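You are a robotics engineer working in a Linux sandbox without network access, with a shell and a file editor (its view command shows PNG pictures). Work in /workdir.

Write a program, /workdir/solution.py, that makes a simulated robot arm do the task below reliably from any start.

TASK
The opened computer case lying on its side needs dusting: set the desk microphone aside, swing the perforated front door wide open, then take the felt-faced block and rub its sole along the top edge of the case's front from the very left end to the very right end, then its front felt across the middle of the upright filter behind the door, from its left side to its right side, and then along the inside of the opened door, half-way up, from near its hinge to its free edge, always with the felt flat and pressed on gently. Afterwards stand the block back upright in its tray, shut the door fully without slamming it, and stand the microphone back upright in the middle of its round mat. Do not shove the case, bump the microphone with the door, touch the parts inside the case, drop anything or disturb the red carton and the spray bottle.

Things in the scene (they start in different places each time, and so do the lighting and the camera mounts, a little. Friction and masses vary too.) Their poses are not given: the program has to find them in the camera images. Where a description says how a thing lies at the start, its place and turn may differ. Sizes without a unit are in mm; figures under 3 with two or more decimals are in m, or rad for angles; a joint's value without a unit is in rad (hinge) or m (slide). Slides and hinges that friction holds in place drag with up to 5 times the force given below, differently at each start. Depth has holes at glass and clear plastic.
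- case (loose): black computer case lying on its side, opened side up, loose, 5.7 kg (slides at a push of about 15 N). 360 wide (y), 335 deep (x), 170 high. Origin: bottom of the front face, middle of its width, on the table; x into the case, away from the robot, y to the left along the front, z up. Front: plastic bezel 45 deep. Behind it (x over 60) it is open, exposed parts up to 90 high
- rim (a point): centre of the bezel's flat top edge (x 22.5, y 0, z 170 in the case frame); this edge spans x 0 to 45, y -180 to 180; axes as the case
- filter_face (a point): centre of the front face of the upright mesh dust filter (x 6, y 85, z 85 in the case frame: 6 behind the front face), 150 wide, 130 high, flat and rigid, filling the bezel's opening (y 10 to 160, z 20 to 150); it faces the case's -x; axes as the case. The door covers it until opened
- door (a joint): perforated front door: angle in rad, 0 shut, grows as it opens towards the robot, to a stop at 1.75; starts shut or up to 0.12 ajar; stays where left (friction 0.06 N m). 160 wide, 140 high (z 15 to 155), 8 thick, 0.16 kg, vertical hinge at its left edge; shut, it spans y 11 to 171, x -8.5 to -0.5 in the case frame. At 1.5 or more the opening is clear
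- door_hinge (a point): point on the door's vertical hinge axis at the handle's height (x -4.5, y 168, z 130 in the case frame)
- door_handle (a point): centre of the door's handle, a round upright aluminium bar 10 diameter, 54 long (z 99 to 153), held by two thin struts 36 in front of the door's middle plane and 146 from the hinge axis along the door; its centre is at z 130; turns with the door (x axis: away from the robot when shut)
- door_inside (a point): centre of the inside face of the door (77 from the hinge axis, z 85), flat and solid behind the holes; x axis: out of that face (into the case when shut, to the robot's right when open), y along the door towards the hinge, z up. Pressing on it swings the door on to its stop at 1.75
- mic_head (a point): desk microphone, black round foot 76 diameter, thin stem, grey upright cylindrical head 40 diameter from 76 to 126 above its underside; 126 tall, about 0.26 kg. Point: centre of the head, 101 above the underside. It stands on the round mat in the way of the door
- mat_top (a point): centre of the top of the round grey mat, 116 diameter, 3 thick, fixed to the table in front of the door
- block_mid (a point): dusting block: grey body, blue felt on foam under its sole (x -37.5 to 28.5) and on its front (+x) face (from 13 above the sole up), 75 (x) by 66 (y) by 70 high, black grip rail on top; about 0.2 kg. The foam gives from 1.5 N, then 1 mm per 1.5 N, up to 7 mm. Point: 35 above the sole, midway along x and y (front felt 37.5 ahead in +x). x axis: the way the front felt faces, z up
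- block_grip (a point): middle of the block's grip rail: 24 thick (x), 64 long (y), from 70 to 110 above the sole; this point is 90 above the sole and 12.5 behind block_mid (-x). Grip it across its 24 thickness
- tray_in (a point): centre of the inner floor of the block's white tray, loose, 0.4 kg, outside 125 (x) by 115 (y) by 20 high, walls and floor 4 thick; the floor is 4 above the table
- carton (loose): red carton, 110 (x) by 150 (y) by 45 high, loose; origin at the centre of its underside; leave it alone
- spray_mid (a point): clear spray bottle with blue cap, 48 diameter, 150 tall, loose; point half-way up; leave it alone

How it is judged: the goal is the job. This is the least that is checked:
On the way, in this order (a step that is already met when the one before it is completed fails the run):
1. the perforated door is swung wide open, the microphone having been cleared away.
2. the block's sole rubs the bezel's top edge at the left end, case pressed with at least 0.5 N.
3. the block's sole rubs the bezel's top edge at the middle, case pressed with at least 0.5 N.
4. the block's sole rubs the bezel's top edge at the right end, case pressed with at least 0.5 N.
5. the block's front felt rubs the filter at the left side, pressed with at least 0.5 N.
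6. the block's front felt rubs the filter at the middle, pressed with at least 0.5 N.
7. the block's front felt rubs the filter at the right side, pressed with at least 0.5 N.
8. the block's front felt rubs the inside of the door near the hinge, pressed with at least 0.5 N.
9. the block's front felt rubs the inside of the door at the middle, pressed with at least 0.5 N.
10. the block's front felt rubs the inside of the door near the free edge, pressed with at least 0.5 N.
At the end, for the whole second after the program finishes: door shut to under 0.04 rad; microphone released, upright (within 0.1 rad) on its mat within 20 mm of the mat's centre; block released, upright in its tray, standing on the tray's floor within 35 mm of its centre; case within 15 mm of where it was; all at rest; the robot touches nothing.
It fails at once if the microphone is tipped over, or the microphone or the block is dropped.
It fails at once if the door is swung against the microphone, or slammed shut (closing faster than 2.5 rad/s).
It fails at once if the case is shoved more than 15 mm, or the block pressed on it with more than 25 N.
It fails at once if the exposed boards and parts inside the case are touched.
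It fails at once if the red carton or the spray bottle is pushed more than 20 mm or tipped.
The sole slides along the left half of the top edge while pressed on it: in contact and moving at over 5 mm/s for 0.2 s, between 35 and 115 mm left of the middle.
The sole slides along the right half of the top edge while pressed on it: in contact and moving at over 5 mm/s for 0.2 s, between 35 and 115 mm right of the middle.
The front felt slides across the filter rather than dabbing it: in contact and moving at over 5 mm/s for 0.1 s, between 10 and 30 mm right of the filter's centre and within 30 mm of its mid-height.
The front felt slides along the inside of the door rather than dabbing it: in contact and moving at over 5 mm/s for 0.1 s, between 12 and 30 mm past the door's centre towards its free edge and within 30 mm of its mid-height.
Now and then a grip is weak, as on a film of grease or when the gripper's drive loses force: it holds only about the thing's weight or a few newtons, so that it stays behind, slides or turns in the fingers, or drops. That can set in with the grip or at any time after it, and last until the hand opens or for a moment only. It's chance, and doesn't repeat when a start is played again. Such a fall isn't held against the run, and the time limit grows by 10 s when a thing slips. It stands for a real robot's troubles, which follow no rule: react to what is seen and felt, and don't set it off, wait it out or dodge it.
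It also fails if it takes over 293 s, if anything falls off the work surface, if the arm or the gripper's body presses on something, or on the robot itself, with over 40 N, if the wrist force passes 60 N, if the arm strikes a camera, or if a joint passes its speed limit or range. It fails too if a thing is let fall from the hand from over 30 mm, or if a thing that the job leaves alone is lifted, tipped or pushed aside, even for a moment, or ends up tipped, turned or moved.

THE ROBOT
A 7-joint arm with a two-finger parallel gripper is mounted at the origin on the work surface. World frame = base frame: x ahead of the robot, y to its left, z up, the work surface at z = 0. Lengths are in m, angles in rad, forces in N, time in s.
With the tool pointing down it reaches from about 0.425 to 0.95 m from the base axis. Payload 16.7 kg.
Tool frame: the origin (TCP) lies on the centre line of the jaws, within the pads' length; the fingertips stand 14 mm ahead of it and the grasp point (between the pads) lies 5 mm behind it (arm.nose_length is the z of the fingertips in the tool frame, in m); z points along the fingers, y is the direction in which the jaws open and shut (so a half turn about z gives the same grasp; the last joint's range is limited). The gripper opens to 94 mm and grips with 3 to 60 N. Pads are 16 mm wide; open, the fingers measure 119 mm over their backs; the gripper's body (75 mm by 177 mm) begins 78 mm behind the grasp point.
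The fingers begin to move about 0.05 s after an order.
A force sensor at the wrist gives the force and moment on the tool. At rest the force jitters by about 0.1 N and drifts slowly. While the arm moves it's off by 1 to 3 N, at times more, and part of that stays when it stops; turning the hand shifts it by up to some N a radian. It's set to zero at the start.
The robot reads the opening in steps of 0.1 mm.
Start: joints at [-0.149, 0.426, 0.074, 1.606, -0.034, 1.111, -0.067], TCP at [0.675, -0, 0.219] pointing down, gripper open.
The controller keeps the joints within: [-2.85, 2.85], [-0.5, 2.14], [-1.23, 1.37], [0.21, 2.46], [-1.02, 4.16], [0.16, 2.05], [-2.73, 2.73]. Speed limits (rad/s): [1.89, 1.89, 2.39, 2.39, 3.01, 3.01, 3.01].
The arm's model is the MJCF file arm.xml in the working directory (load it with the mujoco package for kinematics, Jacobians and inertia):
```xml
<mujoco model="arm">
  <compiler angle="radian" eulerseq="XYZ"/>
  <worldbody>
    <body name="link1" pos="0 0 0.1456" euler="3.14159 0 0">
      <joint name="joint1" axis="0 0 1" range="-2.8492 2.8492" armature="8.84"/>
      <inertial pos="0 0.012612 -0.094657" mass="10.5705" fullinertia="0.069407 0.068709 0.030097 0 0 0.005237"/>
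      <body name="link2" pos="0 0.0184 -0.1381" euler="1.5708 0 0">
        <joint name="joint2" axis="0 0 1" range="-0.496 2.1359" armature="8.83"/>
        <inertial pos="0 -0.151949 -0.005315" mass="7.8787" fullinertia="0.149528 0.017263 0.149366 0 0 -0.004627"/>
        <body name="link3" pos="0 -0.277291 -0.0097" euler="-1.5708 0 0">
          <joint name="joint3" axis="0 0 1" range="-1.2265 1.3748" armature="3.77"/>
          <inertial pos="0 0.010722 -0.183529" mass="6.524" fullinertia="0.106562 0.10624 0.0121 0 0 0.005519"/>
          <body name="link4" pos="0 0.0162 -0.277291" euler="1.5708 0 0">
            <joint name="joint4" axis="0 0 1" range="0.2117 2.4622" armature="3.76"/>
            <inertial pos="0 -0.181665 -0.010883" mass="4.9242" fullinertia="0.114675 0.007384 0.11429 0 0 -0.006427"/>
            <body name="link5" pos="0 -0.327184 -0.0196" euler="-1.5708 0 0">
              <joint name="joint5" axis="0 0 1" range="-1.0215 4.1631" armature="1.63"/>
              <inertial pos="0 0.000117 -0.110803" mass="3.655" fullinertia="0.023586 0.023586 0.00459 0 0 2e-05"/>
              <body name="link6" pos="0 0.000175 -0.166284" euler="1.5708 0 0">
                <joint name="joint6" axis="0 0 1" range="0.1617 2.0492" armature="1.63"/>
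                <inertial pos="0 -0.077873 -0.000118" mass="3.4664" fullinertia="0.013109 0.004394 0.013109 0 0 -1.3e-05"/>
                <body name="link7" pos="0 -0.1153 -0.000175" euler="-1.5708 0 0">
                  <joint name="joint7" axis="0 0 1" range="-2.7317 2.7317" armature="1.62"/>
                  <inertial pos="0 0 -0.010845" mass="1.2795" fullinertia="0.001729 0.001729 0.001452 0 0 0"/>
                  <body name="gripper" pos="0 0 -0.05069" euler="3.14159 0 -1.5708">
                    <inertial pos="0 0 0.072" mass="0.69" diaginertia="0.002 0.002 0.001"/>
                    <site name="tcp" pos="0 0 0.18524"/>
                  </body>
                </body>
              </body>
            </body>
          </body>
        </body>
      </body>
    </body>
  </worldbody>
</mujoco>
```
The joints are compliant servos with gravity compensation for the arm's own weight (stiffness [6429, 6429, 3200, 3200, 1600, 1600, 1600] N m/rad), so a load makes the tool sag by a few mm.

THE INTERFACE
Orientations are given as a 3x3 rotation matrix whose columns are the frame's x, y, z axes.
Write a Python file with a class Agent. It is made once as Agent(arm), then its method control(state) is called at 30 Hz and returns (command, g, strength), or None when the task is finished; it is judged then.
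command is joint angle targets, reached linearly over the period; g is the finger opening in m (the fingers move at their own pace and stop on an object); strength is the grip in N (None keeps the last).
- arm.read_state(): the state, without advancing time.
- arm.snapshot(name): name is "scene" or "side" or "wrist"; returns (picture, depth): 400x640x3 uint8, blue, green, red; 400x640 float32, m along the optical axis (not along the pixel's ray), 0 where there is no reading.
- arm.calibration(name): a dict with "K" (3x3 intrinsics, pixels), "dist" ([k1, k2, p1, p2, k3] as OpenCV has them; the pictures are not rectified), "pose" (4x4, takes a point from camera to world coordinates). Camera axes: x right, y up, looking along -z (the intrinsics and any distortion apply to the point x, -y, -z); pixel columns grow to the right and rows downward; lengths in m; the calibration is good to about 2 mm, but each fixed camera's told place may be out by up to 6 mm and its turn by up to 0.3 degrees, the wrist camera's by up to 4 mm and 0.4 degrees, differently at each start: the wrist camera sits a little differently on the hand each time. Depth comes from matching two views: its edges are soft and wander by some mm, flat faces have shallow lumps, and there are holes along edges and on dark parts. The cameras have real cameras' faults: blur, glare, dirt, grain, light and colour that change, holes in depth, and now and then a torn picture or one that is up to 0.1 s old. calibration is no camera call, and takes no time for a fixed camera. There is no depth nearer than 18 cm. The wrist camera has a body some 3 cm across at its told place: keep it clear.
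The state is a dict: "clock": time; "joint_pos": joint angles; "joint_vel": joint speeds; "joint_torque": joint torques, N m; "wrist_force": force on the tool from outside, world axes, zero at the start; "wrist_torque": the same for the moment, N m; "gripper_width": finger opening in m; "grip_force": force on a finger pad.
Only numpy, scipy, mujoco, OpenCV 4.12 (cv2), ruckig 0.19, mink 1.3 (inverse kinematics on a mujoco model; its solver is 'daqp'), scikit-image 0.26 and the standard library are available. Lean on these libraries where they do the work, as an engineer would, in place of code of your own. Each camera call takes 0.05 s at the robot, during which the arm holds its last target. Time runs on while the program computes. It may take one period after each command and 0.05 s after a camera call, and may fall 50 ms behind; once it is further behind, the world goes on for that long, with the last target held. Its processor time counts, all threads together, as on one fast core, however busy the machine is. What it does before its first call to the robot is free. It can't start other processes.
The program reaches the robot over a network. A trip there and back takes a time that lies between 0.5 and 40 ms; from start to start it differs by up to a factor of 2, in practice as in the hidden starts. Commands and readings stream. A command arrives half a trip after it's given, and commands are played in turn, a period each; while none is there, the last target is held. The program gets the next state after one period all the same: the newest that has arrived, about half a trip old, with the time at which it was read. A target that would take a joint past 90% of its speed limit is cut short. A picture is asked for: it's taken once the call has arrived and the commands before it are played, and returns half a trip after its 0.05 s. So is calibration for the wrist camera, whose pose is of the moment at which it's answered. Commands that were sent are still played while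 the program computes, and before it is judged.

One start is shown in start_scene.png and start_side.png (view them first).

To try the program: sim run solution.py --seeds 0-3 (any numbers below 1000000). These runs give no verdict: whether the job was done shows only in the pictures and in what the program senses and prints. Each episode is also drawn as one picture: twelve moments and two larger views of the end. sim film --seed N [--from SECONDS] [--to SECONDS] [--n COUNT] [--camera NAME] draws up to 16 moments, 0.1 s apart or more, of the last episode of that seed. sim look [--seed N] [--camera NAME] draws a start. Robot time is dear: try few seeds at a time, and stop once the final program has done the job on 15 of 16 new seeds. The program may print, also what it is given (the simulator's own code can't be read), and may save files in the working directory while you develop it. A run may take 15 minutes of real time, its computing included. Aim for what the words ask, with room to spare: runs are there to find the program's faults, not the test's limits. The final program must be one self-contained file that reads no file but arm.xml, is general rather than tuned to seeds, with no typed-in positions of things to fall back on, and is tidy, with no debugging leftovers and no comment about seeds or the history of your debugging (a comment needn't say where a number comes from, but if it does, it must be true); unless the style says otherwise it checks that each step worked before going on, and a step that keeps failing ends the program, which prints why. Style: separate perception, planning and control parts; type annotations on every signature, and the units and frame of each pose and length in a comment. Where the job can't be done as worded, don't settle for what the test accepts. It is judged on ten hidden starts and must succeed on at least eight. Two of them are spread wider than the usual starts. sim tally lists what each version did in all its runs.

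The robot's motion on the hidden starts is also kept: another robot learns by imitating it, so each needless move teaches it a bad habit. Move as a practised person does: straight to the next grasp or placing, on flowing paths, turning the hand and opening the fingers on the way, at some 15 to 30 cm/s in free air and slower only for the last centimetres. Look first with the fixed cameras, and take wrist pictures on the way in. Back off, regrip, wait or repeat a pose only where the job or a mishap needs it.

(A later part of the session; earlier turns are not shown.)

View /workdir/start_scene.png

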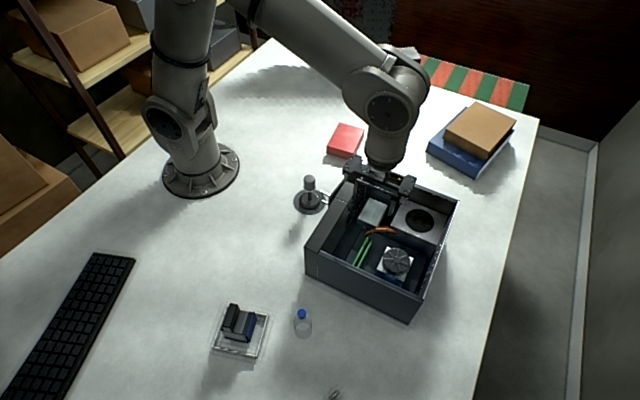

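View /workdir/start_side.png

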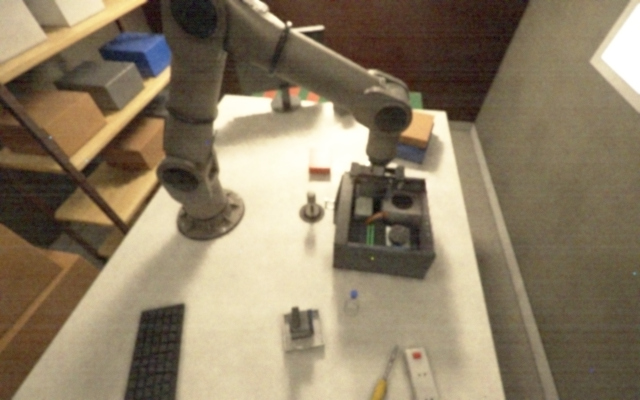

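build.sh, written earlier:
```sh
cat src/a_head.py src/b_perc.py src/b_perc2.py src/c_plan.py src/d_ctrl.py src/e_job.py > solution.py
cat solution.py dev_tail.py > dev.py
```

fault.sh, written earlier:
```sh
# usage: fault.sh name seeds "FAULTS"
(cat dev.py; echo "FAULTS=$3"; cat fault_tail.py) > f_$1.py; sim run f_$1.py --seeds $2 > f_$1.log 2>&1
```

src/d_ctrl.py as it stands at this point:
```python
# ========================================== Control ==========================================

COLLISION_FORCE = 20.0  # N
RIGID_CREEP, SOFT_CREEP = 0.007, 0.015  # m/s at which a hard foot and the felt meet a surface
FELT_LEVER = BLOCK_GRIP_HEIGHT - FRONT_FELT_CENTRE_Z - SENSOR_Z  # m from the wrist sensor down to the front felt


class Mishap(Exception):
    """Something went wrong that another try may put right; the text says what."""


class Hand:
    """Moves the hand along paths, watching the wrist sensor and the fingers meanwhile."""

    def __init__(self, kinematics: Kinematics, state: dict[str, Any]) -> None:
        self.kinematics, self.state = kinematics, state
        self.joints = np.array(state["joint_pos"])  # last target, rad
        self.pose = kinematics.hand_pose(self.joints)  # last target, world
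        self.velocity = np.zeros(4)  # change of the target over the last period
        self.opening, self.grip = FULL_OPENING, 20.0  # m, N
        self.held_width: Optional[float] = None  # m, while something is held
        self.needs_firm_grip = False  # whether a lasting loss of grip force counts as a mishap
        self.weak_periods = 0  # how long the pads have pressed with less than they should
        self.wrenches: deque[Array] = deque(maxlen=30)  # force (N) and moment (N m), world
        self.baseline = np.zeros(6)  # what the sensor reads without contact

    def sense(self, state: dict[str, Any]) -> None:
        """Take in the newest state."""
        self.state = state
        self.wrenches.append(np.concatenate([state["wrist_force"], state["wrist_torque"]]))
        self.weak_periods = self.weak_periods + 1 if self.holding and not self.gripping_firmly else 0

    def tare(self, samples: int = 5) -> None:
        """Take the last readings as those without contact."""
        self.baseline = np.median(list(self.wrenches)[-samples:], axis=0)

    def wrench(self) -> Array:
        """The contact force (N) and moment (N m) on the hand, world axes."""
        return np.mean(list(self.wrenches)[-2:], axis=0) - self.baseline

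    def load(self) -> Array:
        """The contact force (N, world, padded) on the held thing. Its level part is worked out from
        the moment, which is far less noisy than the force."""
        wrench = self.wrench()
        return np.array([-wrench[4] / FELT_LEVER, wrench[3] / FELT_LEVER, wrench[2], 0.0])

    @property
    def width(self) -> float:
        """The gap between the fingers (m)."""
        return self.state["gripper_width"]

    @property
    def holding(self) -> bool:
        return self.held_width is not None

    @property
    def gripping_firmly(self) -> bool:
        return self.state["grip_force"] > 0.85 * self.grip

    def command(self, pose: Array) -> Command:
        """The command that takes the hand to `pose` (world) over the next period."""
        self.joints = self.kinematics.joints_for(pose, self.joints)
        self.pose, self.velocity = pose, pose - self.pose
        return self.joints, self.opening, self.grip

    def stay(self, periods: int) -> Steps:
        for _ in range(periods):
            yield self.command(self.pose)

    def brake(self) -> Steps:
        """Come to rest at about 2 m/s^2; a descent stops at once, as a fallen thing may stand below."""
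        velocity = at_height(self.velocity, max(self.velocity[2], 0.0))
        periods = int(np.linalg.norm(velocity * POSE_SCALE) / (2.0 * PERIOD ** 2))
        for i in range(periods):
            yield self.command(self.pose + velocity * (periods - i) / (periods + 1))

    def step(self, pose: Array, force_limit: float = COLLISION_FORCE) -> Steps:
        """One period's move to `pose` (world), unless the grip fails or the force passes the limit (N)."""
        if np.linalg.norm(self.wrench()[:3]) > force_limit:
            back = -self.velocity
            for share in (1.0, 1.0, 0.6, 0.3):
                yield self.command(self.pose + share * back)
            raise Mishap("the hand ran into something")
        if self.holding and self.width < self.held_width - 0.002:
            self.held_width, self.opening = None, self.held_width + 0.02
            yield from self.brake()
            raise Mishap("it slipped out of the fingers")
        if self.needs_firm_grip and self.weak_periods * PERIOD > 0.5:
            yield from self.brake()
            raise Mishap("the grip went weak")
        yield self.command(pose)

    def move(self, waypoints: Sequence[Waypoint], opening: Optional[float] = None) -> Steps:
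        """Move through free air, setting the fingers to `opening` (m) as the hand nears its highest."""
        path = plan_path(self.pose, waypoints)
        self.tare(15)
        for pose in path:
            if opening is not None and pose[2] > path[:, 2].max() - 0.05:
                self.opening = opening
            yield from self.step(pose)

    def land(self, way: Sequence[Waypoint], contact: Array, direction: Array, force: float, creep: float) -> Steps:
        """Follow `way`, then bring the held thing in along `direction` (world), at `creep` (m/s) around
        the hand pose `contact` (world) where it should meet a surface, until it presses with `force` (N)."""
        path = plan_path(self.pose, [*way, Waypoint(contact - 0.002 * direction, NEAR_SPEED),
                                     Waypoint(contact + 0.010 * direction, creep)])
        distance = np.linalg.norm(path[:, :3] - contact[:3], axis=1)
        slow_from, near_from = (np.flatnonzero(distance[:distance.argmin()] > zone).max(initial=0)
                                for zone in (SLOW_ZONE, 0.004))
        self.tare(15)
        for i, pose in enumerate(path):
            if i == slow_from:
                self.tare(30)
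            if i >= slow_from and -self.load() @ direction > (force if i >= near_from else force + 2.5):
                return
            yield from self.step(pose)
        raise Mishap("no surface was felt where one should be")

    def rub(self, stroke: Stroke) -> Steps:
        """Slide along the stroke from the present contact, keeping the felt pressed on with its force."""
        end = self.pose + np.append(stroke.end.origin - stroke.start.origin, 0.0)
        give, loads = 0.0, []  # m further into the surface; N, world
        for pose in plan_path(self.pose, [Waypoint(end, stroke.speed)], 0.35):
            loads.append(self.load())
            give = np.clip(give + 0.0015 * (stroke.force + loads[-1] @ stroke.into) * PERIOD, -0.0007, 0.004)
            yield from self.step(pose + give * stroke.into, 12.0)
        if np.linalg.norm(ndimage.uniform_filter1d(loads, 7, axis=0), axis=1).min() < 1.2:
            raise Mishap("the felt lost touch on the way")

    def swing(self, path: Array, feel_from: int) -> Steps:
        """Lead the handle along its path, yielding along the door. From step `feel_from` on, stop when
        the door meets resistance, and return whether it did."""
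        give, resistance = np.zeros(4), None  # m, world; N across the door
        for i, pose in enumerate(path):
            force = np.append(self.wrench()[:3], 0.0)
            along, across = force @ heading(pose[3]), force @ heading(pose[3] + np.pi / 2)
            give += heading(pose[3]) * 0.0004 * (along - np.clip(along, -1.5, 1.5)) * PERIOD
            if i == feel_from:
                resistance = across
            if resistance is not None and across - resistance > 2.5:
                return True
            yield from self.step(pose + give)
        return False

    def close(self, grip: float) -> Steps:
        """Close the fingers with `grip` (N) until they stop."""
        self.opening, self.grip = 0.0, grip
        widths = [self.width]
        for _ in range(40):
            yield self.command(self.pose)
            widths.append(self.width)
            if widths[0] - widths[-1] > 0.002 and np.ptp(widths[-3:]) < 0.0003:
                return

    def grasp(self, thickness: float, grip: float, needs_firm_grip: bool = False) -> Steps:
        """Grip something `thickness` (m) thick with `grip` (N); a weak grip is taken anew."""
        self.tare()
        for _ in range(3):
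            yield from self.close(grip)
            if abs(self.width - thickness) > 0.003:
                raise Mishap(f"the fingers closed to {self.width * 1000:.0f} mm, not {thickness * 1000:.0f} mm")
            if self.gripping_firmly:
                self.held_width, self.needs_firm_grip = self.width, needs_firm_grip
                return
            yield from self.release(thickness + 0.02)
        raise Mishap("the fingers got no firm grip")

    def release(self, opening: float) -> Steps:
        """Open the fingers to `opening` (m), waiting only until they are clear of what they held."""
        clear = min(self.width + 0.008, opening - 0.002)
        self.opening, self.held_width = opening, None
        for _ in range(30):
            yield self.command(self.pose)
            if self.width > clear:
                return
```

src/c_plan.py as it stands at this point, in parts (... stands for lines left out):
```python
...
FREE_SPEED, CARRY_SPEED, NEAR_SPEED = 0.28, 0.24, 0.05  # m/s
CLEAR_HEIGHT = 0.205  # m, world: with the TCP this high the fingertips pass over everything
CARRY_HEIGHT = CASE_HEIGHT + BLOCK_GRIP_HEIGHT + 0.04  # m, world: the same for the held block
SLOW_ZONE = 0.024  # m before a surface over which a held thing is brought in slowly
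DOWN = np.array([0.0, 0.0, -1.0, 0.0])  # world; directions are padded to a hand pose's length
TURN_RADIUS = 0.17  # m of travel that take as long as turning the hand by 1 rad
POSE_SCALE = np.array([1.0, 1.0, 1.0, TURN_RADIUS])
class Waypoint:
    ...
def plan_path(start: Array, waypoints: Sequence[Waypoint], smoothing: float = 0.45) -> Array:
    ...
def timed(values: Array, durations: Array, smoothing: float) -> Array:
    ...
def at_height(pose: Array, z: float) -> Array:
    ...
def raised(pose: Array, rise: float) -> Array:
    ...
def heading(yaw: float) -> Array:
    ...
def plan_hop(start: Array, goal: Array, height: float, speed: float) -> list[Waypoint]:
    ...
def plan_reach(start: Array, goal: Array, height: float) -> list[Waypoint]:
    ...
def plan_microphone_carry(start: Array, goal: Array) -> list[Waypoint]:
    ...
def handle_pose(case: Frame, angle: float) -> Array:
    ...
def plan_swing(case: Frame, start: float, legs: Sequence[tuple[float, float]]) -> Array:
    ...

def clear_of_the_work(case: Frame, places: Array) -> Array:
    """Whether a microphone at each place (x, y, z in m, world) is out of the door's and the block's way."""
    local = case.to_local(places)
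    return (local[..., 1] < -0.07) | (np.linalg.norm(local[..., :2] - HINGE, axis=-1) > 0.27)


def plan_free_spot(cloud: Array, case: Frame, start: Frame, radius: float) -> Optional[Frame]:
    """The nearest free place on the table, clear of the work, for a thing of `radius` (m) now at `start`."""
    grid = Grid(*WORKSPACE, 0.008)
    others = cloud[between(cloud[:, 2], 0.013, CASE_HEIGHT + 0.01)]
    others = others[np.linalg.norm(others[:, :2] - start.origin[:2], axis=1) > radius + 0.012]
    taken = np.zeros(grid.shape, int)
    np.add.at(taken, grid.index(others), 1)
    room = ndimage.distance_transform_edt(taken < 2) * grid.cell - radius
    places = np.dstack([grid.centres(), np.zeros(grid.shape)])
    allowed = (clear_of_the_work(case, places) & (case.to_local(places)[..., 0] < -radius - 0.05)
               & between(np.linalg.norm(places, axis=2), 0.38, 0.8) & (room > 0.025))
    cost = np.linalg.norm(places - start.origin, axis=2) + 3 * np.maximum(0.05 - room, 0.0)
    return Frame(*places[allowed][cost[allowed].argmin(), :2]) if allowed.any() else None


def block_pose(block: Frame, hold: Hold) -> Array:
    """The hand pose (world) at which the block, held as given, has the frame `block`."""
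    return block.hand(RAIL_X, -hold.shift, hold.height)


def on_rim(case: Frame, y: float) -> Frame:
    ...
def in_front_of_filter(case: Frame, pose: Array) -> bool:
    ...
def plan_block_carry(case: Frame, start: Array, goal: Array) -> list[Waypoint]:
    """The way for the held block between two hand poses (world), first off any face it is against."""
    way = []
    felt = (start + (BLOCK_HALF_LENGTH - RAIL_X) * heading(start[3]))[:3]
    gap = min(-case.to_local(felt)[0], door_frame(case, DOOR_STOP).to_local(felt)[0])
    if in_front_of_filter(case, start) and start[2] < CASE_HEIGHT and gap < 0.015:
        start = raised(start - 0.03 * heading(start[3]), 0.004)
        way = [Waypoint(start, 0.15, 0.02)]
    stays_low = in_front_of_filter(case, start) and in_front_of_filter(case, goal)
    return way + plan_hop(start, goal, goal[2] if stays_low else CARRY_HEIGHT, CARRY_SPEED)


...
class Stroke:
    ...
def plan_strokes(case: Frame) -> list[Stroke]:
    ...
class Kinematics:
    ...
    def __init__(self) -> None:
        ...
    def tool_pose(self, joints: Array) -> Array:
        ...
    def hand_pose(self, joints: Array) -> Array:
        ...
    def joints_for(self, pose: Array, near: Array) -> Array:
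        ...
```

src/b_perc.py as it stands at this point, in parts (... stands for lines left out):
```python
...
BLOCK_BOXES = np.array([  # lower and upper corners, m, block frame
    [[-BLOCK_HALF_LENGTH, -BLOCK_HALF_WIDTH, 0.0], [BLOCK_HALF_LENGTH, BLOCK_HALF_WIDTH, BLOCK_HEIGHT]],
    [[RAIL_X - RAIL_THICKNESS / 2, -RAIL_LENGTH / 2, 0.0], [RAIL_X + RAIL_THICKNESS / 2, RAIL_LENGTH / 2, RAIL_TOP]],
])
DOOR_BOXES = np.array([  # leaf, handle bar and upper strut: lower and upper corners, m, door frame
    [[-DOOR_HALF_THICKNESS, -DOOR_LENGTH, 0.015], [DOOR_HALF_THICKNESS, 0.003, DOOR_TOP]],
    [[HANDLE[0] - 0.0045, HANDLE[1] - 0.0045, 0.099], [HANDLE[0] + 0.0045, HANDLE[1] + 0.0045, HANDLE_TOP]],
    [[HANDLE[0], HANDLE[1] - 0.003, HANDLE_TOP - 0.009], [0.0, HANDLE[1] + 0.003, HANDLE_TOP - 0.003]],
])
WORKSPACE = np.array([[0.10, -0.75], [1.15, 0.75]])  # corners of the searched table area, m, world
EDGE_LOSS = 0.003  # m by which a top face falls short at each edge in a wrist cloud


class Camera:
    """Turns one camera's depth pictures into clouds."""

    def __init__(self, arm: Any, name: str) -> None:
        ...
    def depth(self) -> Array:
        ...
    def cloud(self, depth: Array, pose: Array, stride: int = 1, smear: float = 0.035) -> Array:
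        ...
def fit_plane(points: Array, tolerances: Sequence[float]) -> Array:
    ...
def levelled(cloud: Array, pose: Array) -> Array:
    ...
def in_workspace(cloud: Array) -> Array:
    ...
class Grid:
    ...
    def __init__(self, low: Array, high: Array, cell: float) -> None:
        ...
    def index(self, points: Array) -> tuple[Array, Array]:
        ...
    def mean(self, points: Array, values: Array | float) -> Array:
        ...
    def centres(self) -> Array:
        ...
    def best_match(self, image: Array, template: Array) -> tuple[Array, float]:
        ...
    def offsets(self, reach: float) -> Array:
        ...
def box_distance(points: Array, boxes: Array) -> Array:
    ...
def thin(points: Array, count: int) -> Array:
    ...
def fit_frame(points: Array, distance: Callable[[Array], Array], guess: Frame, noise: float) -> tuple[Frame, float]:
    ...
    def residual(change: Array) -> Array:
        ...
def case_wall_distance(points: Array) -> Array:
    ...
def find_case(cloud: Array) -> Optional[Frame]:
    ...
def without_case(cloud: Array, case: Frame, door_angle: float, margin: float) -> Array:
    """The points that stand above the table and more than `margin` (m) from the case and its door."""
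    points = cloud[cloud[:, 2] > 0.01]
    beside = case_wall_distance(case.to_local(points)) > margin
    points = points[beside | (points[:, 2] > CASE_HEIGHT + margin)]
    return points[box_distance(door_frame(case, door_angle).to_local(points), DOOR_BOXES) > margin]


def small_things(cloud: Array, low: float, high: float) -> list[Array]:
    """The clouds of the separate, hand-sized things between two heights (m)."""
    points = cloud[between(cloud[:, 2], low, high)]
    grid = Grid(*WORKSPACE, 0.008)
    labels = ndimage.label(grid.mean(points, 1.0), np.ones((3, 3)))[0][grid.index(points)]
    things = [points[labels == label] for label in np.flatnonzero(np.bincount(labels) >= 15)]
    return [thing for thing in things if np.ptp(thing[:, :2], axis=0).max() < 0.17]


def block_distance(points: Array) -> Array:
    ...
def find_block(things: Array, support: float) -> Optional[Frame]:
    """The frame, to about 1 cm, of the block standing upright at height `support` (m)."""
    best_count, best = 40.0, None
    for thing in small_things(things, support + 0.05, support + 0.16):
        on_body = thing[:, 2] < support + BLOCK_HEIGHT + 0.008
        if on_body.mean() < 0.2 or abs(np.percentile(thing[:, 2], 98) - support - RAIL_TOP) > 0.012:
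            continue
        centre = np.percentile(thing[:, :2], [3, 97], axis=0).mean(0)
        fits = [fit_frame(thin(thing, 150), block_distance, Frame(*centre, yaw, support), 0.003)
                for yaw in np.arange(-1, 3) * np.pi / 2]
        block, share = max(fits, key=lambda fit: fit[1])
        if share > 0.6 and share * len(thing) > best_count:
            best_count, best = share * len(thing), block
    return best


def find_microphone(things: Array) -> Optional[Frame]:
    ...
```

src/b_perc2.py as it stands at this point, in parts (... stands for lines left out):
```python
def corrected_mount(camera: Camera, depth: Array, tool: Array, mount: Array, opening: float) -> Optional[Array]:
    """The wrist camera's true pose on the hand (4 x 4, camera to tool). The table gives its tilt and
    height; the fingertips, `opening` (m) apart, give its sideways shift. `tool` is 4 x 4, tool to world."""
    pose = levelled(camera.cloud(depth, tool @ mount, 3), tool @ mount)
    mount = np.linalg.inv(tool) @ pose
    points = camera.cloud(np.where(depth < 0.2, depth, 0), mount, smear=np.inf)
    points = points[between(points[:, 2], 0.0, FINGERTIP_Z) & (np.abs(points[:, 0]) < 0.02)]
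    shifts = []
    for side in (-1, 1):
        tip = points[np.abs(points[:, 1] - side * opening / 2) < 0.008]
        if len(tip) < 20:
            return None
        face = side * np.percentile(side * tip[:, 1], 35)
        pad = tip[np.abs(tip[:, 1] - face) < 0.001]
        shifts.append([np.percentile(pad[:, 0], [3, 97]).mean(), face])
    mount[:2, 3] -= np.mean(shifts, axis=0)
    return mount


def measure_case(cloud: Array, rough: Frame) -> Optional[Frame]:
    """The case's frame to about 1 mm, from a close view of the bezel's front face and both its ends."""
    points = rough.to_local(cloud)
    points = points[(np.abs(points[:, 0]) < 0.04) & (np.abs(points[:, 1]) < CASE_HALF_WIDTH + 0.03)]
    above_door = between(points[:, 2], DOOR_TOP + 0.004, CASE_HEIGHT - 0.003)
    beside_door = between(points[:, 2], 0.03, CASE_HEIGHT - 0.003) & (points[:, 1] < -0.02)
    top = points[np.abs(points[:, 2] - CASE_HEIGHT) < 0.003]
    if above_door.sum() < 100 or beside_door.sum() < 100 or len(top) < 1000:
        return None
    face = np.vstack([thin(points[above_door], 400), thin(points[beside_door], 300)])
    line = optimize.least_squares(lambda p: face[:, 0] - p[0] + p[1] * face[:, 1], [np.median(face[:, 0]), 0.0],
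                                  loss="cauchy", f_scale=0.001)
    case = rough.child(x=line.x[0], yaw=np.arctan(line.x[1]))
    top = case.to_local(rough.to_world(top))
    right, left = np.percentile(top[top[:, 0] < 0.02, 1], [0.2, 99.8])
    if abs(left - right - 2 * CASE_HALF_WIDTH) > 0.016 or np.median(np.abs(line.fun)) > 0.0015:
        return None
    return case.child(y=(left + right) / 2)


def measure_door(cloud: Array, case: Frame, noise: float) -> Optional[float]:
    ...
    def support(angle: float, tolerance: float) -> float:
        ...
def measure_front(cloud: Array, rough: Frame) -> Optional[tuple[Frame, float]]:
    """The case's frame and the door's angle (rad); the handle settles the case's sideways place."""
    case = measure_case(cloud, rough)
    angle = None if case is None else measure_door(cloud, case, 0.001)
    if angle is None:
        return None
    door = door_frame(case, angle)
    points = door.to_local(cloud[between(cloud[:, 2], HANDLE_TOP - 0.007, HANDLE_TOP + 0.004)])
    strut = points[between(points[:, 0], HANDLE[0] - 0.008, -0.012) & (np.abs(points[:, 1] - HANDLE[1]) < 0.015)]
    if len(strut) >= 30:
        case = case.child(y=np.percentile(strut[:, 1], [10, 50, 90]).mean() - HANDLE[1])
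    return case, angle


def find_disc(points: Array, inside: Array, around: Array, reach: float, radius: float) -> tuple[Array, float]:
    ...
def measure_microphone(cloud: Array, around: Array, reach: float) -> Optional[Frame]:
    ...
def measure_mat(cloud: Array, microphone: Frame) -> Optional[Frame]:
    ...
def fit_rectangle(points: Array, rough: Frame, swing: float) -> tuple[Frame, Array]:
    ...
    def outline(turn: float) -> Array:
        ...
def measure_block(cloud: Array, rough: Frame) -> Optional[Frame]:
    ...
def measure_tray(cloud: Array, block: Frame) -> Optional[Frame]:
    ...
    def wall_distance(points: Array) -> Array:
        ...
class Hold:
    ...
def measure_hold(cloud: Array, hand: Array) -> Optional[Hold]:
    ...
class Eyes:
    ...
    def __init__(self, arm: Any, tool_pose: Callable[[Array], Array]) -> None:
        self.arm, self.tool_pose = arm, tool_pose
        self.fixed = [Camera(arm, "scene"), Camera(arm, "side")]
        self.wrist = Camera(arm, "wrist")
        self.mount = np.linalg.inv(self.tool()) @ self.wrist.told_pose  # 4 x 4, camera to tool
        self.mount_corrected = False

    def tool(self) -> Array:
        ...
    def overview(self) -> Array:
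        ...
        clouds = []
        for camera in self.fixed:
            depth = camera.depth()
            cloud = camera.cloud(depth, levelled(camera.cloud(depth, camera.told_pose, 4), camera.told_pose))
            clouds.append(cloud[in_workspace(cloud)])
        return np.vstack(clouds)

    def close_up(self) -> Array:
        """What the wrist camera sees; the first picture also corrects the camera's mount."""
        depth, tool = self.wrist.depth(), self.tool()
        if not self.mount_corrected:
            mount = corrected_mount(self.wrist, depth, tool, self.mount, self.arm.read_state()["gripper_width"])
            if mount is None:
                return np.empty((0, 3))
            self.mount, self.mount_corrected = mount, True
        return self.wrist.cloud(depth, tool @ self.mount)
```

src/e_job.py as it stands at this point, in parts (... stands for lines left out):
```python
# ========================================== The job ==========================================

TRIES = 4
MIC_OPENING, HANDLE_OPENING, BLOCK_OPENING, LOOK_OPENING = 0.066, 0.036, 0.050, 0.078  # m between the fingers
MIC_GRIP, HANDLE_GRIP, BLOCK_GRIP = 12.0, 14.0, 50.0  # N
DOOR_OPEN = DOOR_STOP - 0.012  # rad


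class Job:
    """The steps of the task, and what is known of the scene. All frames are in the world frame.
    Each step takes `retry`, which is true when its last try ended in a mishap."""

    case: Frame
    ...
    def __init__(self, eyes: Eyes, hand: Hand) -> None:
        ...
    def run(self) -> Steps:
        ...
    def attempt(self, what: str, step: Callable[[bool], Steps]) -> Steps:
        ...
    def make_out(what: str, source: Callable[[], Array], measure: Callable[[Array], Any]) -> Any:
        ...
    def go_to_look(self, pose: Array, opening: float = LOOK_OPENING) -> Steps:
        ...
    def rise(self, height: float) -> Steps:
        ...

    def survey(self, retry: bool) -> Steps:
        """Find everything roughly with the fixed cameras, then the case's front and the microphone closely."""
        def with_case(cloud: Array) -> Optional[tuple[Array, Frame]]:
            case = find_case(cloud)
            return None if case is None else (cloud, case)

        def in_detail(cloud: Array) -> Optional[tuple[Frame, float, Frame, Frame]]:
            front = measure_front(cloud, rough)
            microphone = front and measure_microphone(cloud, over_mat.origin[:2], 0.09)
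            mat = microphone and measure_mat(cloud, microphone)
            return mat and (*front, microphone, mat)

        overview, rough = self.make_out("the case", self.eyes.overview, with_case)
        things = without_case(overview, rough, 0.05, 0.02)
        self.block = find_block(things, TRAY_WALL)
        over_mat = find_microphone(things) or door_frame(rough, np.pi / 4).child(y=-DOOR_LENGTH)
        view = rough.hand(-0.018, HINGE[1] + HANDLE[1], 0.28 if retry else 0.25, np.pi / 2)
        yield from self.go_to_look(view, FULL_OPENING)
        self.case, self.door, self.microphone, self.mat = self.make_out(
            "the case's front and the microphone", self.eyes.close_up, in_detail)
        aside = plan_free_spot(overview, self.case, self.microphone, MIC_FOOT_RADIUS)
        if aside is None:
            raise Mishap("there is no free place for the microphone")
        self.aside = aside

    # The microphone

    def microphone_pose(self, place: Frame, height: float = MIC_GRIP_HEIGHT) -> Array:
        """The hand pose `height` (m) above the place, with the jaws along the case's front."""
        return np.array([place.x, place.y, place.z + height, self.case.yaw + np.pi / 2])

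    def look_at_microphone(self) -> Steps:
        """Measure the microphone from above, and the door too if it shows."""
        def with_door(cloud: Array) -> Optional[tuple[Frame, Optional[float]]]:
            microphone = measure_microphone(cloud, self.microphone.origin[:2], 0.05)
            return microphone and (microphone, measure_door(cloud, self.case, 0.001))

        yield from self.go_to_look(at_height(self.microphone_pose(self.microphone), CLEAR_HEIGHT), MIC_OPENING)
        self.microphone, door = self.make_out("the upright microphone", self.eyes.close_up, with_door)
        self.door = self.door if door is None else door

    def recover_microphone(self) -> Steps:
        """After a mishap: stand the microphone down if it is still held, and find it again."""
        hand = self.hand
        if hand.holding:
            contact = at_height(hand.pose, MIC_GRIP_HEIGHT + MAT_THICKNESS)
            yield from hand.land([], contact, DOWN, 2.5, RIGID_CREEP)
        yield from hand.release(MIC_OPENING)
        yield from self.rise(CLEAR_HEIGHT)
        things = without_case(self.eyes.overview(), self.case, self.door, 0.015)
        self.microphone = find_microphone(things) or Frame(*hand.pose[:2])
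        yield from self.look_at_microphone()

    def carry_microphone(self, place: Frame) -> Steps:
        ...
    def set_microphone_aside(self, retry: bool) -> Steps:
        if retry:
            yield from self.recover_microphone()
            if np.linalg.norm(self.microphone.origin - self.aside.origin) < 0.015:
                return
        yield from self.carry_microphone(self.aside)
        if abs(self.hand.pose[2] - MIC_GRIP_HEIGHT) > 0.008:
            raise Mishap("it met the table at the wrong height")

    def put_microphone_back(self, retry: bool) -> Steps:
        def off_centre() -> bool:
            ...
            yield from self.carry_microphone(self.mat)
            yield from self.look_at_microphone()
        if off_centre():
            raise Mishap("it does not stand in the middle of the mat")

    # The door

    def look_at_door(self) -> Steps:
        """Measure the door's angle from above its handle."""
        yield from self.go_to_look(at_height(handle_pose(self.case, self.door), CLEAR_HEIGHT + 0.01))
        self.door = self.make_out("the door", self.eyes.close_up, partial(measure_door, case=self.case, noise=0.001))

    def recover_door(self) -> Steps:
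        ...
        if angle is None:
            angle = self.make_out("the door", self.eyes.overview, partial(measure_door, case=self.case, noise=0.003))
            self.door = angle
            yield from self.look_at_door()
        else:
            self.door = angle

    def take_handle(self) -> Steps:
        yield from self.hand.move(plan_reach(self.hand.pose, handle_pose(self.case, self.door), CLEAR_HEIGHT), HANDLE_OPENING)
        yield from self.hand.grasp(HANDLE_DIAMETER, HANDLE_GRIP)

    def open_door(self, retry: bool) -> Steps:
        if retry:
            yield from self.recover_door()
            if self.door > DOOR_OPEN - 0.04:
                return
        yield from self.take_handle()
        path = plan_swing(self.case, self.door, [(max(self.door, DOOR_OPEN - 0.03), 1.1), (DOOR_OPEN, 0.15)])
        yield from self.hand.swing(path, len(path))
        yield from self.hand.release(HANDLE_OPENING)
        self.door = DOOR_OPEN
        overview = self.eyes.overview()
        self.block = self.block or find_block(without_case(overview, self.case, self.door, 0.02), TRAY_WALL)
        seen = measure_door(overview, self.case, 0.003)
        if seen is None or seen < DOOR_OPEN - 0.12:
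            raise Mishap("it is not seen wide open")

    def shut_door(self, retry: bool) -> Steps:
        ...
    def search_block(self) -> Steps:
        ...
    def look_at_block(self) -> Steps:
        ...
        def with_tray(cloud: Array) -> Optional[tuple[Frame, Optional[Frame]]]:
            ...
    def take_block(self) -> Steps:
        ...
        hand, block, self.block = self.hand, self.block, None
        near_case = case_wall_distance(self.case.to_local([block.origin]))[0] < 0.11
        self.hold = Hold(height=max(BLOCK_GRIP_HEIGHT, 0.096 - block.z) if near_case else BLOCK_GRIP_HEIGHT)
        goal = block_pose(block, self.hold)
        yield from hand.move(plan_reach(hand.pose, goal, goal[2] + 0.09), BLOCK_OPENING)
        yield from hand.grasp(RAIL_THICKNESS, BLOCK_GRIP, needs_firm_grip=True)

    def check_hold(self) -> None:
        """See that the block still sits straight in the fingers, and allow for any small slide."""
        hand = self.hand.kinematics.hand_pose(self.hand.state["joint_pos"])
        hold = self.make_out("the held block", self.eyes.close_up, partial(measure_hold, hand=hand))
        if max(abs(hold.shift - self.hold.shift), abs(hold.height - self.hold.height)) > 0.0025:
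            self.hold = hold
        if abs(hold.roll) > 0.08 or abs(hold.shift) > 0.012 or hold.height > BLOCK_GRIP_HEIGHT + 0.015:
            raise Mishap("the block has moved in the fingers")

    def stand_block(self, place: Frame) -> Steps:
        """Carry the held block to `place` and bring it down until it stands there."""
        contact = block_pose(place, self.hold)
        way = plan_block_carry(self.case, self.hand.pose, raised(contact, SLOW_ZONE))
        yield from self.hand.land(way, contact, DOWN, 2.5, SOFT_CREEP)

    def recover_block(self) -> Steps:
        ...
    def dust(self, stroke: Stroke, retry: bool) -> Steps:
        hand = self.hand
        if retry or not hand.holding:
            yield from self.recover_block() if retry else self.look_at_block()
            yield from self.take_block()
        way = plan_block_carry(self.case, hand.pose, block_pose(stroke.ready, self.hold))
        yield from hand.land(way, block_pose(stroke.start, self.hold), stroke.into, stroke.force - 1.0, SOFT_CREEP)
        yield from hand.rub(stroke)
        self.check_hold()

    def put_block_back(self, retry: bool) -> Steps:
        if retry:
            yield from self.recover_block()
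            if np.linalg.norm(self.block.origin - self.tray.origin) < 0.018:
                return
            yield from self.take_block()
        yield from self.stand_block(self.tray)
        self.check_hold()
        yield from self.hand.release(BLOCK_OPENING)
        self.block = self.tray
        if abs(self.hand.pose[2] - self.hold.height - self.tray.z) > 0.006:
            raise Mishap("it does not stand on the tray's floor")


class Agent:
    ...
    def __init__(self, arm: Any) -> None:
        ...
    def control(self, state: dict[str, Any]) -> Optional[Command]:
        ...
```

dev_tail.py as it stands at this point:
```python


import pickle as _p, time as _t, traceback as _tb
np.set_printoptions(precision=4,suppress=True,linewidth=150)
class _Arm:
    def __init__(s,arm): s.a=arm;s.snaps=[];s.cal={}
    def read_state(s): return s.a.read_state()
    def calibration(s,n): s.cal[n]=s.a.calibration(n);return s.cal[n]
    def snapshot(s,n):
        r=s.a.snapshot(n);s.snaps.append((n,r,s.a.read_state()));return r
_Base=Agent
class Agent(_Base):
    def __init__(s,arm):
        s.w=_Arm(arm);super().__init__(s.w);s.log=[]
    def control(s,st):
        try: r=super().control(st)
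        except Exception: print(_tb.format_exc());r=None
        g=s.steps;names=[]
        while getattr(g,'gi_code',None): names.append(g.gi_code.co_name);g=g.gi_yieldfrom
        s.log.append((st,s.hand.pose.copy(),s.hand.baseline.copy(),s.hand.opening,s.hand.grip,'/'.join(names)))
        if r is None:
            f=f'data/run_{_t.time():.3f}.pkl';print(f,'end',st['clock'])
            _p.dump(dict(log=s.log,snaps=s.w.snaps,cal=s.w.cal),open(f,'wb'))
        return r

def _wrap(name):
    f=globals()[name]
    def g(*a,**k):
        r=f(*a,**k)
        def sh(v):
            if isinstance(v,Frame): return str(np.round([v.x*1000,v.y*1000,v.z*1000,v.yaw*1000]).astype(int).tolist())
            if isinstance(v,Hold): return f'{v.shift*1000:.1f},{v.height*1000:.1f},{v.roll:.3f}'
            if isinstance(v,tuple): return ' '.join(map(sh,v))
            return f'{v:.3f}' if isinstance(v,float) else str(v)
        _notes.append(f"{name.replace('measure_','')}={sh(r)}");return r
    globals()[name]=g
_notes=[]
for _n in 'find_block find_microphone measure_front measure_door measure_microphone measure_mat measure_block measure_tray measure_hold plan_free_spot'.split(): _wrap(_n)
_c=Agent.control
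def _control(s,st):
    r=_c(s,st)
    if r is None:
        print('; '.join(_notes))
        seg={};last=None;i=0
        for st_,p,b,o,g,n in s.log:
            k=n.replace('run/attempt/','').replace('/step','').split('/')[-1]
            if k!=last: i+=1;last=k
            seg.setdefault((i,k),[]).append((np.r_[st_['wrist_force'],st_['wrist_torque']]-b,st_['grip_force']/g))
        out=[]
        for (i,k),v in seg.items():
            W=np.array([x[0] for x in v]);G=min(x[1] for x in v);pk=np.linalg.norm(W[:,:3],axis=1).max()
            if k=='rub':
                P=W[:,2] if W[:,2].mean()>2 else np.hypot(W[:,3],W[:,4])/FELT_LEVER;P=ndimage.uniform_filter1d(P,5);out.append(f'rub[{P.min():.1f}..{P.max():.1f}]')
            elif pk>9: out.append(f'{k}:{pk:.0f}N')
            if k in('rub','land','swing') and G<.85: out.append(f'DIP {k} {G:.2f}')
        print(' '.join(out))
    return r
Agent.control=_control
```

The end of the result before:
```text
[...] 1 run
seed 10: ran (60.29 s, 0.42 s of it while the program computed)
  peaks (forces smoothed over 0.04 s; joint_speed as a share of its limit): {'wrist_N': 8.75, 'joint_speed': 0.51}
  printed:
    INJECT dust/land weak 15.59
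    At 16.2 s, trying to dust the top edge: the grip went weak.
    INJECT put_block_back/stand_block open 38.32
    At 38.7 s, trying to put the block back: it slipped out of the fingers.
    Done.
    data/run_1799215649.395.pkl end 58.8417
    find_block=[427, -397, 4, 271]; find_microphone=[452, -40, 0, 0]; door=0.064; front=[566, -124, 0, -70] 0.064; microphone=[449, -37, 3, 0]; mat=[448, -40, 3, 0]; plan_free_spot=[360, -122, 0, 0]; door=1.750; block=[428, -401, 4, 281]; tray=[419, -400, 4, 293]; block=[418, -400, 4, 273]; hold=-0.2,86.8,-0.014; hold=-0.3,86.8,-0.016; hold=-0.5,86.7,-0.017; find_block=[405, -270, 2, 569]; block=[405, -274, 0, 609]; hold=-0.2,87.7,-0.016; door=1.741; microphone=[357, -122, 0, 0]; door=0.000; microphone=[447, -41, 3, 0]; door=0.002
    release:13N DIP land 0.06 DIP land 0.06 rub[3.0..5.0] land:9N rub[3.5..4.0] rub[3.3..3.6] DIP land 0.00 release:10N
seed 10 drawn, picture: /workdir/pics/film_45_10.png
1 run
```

```bash
cd /workdir; sim film --seed 6 --from 47.0 --to 47.82 --n 9 --camera wrist
```

```text
picture: /workdir/pics/part_1_6.png
```

View /workdir/pics/part_1_6.png

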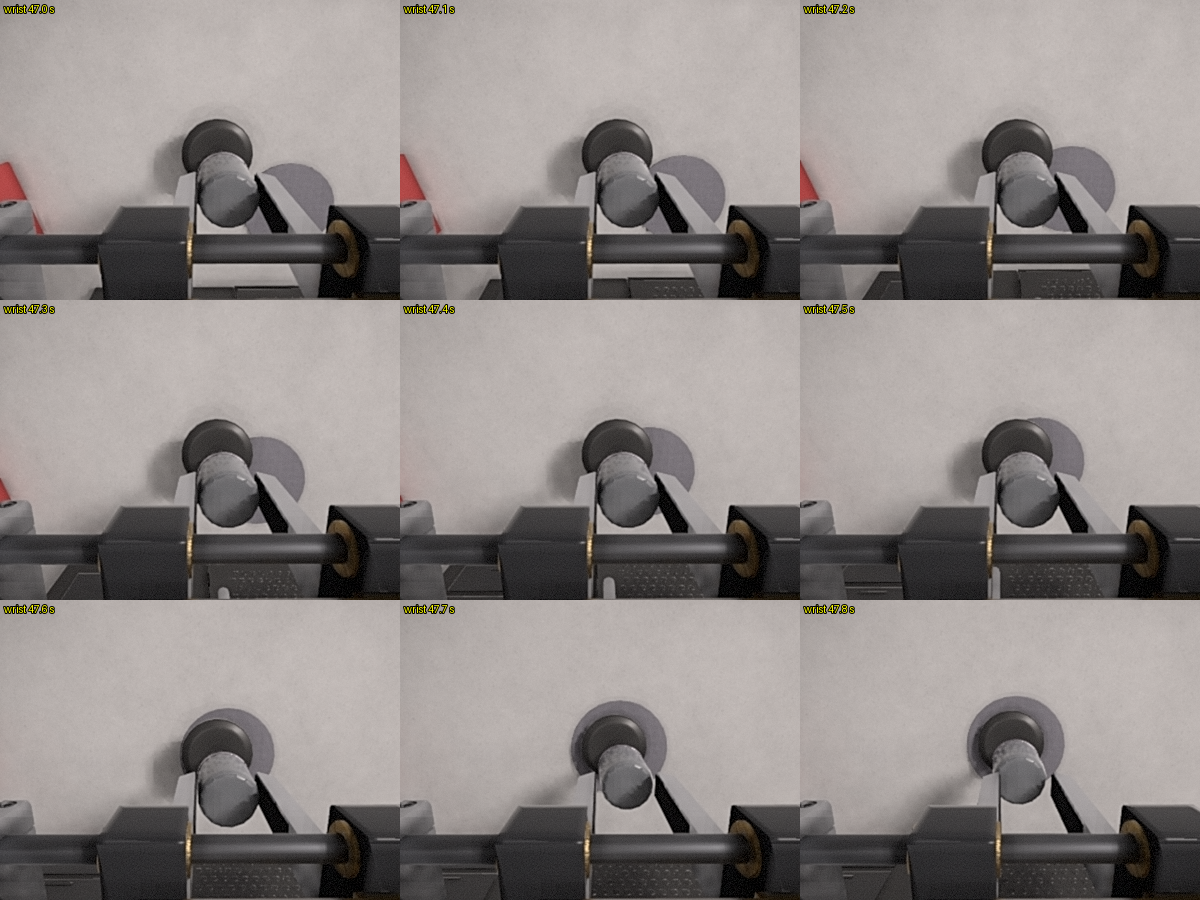

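```bash
cd /workdir; python - <<'E'
def ed(f,*pairs):
    s=open(f).read()
    for a,b in pairs:
        assert s.count(a)==1,(f,a,s.count(a))
        s=s.replace(a,b)
    open(f,'w').write(s)
def cut(f,a,b,new):
    s=open(f).read();i=s.index(a);j=s.index(b,i);open(f,'w').write(s[:i]+new+s[j:])

ed('src/d_ctrl.py',
('''        if self.holding and self.width < self.held_width - 0.002:
            self.held_width, self.opening = None, self.held_width + 0.02
            yield from self.brake()
            raise Mishap("it slipped out of the fingers")
''','''        if self.holding and (self.state["grip_force"] < 0.3 or self.width < self.held_width - 0.002):
            yield from self.brake()
            yield from self.stay(4)
            if self.width < self.held_width - 0.002:
                self.held_width = None
            raise Mishap("it slipped in the fingers" if self.holding else "it slipped out of the fingers")
'''),
("Waypoint(contact - 0.002 * direction, NEAR_SPEED)","Waypoint(contact - 0.002 * direction, 4 * creep)"))

cut('src/c_plan.py','def plan_free_spot','def block_pose','''def plan_microphone_spot(cloud: Array, case: Frame, start: Frame) -> Optional[Frame]:
    """The nearest place on the table, clear of the work, that the microphone can glide to from `start`."""
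    grid = Grid(*WORKSPACE, 0.008)
    others = apart_from(cloud[between(cloud[:, 2], 0.013, CASE_HEIGHT + 0.01)], start, MIC_FOOT_RADIUS + 0.012)
    counts = np.zeros(grid.shape, int)
    np.add.at(counts, grid.index(others), 1)
    room = ndimage.distance_transform_edt(counts < 2) * grid.cell - MIC_FOOT_RADIUS  # m around the foot
    places = np.column_stack([grid.centres().reshape(-1, 2), np.zeros(room.size)])
    places = places[clear_of_the_work(case, places) & (case.to_local(places)[:, 0] < -0.09) & (room.ravel() > 0.025)
                    & between(np.linalg.norm(places, axis=1), 0.33, 0.8)]
    for share in np.linspace(0.3, 0.9, 7):
        places = places[room[grid.index(start.origin + share * (places - start.origin))] > 0]
    if len(places) == 0:
        return None
    cramped = np.maximum(0.05 - room[grid.index(places)], 0) + np.maximum(0.40 - np.linalg.norm(places, axis=1), 0)
    return Frame(*places[np.argmin(np.linalg.norm(places - start.origin, axis=1) + 3 * cramped), :2])


''')
ed('src/c_plan.py',('''    stays_low = in_front_of_filter(case, start) and in_front_of_filter(case, goal)
''','''    stays_low = (np.linalg.norm((goal - start)[:2]) < 0.025
                 or in_front_of_filter(case, start) and in_front_of_filter(case, goal))
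'''))
ed('src/b_perc.py',('def small_things(','''def apart_from(cloud: Array, thing: Frame, radius: float) -> Array:
    """The points farther than `radius` (m) from the upright line through the thing."""
    return cloud[np.linalg.norm(cloud[:, :2] - thing.origin[:2], axis=1) > radius]


def small_things('''))
cut('src/b_perc2.py','def corrected_mount','def measure_case','''def corrected_mount(camera: Camera, depth: Array, tool: Array, told: Array, opening: float) -> Array:
    """The wrist camera's true pose on the hand, from the `told` one (both 4 x 4, camera to tool).
    The table gives its tilt and height; the fingertips, `opening` (m) apart, give its sideways
    shift. `tool` is 4 x 4, tool to world."""
    mount = np.linalg.inv(tool) @ levelled(camera.cloud(depth, tool @ told, 3), tool @ told)
    points = camera.cloud(np.where(depth < 0.2, depth, 0), mount, smear=np.inf)  # tool frame
    points = points[between(points[:, 2], 0.0, FINGERTIP_Z) & (np.abs(points[:, 0]) < 0.02)]
    pads = []
    for side in (-1, 1):
        tip = points[np.abs(points[:, 1] - side * opening / 2) < 0.008]
        if len(tip) >= 20:
            face = side * np.percentile(side * tip[:, 1], 35, method="nearest")
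            pad = tip[np.abs(tip[:, 1] - face) < 0.001]
            pads.append([np.percentile(pad[:, 0], [3, 97]).mean(), face - side * opening / 2])
    if pads:
        mount[:2, 3] -= np.mean(pads, axis=0)
    return mount


''')
ed('src/b_perc2.py',('''        self.mount = np.linalg.inv(self.tool()) @ self.wrist.told_pose  # 4 x 4, camera to tool
        self.mount_corrected = False
''','''        self.told_mount = np.linalg.inv(self.tool()) @ self.wrist.told_pose  # 4 x 4, camera to tool
        self.mount = self.told_mount
'''))
s=open('src/b_perc2.py').read();i=s.index('    def close_up')
open('src/b_perc2.py','w').write(s[:i]+'''    def close_up(self, correct_mount: bool = False) -> Array:
        """What the wrist camera sees. Correcting its mount needs the table and the open fingers in view."""
        depth, tool = self.wrist.depth(), self.tool()
        if correct_mount:
            opening = self.arm.read_state()["gripper_width"]
            self.mount = corrected_mount(self.wrist, depth, tool, self.told_mount, opening)
        return self.wrist.cloud(depth, tool @ self.mount)


''')

J='src/e_job.py'
ed(J,("TRIES = 4","TRIES = 6"))
cut(J,'        def in_detail','    # The microphone','''        def in_detail(cloud: Array) -> Optional[tuple[Frame, float, Frame, Frame]]:
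            microphone = measure_microphone(cloud, near_microphone.origin[:2], 0.08)
            if microphone is None:
                return None
            front = measure_front(apart_from(cloud, microphone, MIC_FOOT_RADIUS + 0.005), rough)
            mat = measure_mat(cloud, microphone)
            return None if front is None or mat is None else (*front, microphone, mat)

        overview, rough = self.make_out("the case", self.eyes.overview, with_case)
        things = without_case(overview, rough, DOOR_AJAR, 0.02)
        self.block = find_block(things, TRAY_WALL)
        mid_swing = door_frame(rough, DOOR_STOP / 2).child(y=-DOOR_LENGTH)
        near_microphone = find_microphone(things) or mid_swing
        view = rough.hand(-0.024, HINGE[1] + HANDLE[1], 0.32 if retry else 0.27, np.pi / 2)
        yield from self.go_to_look(view, FULL_OPENING)
        self.case, self.door, self.microphone, self.mat = self.make_out(
            "the case's front and the microphone", partial(self.eyes.close_up, correct_mount=True), in_detail)
        aside = plan_microphone_spot(overview, self.case, self.microphone)
        if aside is None:
            raise Mishap("there is no free place for the microphone")
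        self.aside = aside

''')
ed(J,("DOOR_OPEN = DOOR_STOP - 0.012  # rad","DOOR_OPEN = DOOR_STOP - 0.012  # rad\nDOOR_AJAR = 0.06  # rad: the middle of the range in which the door starts"))
cut(J,'    def microphone_pose','    def recover_microphone','''    def microphone_pose(self, place: Frame) -> Array:
        """The hand pose that holds the microphone standing at `place`, jaws along the case's front."""
        return np.array([place.x, place.y, place.z + MIC_GRIP_HEIGHT, self.case.yaw + np.pi / 2])

    def look_at_microphone(self) -> Steps:
        """Measure the microphone from above, and the door too if it shows."""
        def with_cloud(cloud: Array) -> Optional[tuple[Frame, Array]]:
            microphone = measure_microphone(cloud, self.microphone.origin[:2], 0.05)
            return None if microphone is None else (microphone, cloud)

        yield from self.go_to_look(at_height(self.microphone_pose(self.microphone), CLEAR_HEIGHT), MIC_OPENING)
        self.microphone, cloud = self.make_out("the upright microphone", self.eyes.close_up, with_cloud)
        door = self.door_angle(cloud)
        self.door = self.door if door is None else door

''')
ed(J,('''            if np.linalg.norm(self.microphone.origin - self.aside.origin) < 0.015:
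''','''            place = self.microphone.origin
            if clear_of_the_work(self.case, place) or np.linalg.norm(place - self.aside.origin) < 0.012:
'''))
cut(J,'    def look_at_door','    def take_handle','''    def door_angle(self, cloud: Array, noise: float = WRIST_NOISE) -> Optional[float]:
        """The door's angle (rad) in a cloud whose points stray by about `noise` (m)."""
        return measure_door(apart_from(cloud, self.microphone, MIC_FOOT_RADIUS + 0.005), self.case, noise)

    def look_at_door(self) -> Steps:
        """Measure the door's angle from above its handle."""
        yield from self.go_to_look(at_height(handle_pose(self.case, self.door), CLEAR_HEIGHT + 0.01))
        self.door = self.make_out("the door", self.eyes.close_up, self.door_angle)

    def recover_door(self) -> Steps:
        """After a mishap: let go of the handle and find it again."""
        yield from self.hand.release(HANDLE_OPENING)
        yield from self.go_to_look(at_height(self.hand.pose, CLEAR_HEIGHT + 0.01))
        angle = self.door_angle(self.eyes.close_up())
        if angle is not None:
            self.door = angle
            return
        self.door = self.make_out("the door", self.eyes.overview, partial(self.door_angle, noise=OVERVIEW_NOISE))
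        yield from self.look_at_door()

''')
ed(J,("seen = measure_door(overview, self.case, 0.003)","seen = self.door_angle(overview, OVERVIEW_NOISE)"))
ed('src/b_perc.py',("EDGE_LOSS = 0.003","WRIST_NOISE, OVERVIEW_NOISE = 0.001, 0.003  # m by which the points of a cloud stray\nEDGE_LOSS = 0.003"),("Frame(*centre, yaw, support), 0.003)","Frame(*centre, yaw, support), OVERVIEW_NOISE)"))
ed('src/b_perc2.py',("measure_door(cloud, case, 0.001)","measure_door(cloud, case, WRIST_NOISE)"),('f_scale=0.001','f_scale=WRIST_NOISE'))
cut(J,'    def check_hold','    def stand_block','''    def sits_well(self) -> bool:
        """Whether the block is seen straight in the fingers; a small slide is allowed for from now on."""
        hand = self.hand.kinematics.hand_pose(self.hand.state["joint_pos"])
        hold = self.make_out("the held block", self.eyes.close_up, partial(measure_hold, hand=hand))
        if max(abs(hold.shift - self.hold.shift), abs(hold.height - self.hold.height)) > 0.0025:
            self.hold = hold
        return abs(hold.roll) < 0.08 and abs(hold.shift) < 0.012 and hold.height < BLOCK_GRIP_HEIGHT + 0.015

''')
ed(J,('''        yield from hand.rub(stroke)
        self.check_hold()
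''','''        yield from hand.rub(stroke)
        if not self.sits_well():
            raise Mishap("the block has moved in the fingers")
'''),('''        self.check_hold()
        yield from self.hand.release(BLOCK_OPENING)
        self.block = self.tray
        if abs(self.hand.pose[2] - self.hold.height - self.tray.z) > 0.006:
            raise Mishap("it does not stand on the tray's floor")
''','''        stands = self.sits_well() and abs(self.hand.pose[2] - self.hold.height - self.tray.z) < 0.006
        yield from self.hand.release(BLOCK_OPENING)
        self.block = self.tray
        if not stands:
            raise Mishap("it did not come down flat on the tray's floor")
'''))
ed('dev_tail.py',('plan_free_spot','plan_microphone_spot'))
E
sh build.sh
sh fault.sh a 5 "[('open_door/swing',1,0.9,'open',0.3),('dust/land',1,0.0,'open',0.55),('dust/rub',1,1.2,'open',0.6),('shut_door/swing',1,1.0,'open',0.3)]" &
sh fault.sh b 6 "[('carry_microphone/land',1,0.0,'open',0.45),('dust/rub',2,0.8,'open',0.2),('put_microphone_back/carry_microphone/land',1,1.0,'open',0.1)]" &
wait; cat f_a.log f_b.log
```

```text
seed 5: ran (28.12 s, 0.28 s of it while the program computed)
  peaks (forces smoothed over 0.04 s; joint_speed as a share of its limit): {'wrist_N': 8.85, 'joint_speed': 0.52}
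  printed:
    INJECT open_door/swing open 10.03
    At 10.4 s, trying to open the door: it slipped in the fingers.
    INJECT dust/land open 18.22
    At 18.4 s, trying to dust the top edge: it slipped in the fingers.
    At 18.6 s, trying to dust the top edge: it slipped in the fingers.
    At 18.7 s, trying to dust the top edge: it slipped in the fingers.
    At 18.9 s, trying to dust the top edge: it slipped in the fingers.
    At 19.0 s, trying to dust the top edge: it slipped in the fingers.
    INJECT dust/rub open 26.53
    At 26.8 s, trying to dust the top edge: it slipped in the fingers.
    Stopped: could not dust the top edge in 6 tries.
    data/run_1799215824.830.pkl end 26.8
    find_block=[538, 355, 4, -168]; find_microphone=[479, 15, 0, 0]; microphone=[480, 24, 3, 0]; door=0.008; front=[601, -51, 0, -47] 0.008; mat=[485, 21, 3, 0]; plan_microphone_spot=[400, -66, 0, 0]; door=0.824; door=1.725; block=[539, 357, 4, -53]; tray=[543, 348, 4, -96]; block=[542, 348, 4, -101]
    release:15N rub[3.6..4.9]
seed 5 drawn, picture: /workdir/pics/film_48_5.png
1 run
seed 6: ran (52.02 s, 0.43 s of it while the program computed)
  peaks (forces smoothed over 0.04 s; joint_speed as a share of its limit): {'wrist_N': 10.71, 'joint_speed': 0.49}
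  printed:
    INJECT carry_microphone/land open 4.13
    At 4.4 s, trying to set the microphone aside: it slipped in the fingers.
    At 4.5 s, trying to set the microphone aside: it slipped in the fingers.
    At 4.6 s, trying to set the microphone aside: it slipped in the fingers.
    At 4.8 s, trying to set the microphone aside: it slipped in the fingers.
    INJECT dust/rub open 29.76
    INJECT put_microphone_back/carry_microphone/land open 48.64
    At 48.9 s, trying to put the microphone back: it slipped out of the fingers.
    Done.
    data/run_1799215842.137.pkl end 50.55
    find_block=[390, 473, 4, 511]; find_microphone=[480, 49, 0, 0]; microphone=[480, 54, 2, 0]; door=0.122; front=[591, -17, 0, -24] 0.122; mat=[477, 61, 3, 0]; plan_microphone_spot=[400, -42, 0, 0]; find_microphone=[481, 47, 0, 0]; microphone=[476, 54, 3, 0]; door=0.119; door=1.737; block=[391, 470, 4, 356]; tray=[398, 477, 4, 291]; hold=0.6,87.3,-0.017; hold=0.7,88.7,-0.017; hold=0.4,88.7,-0.009; hold=0.3,88.9,-0.016; door=1.750; microphone=[401, -42, 0, 0]; door=0.002; find_microphone=[474, 49, 0, 0]; microphone=[470, 56, 3, 0]; door=0.002
    release:11N release:17N close:13N rub[3.5..5.0] land:10N rub[2.6..3.9] DIP rub 0.04 rub[2.9..3.6] close:9N
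seed 6 drawn, picture: /workdir/pics/film_47_6.png
1 run
```

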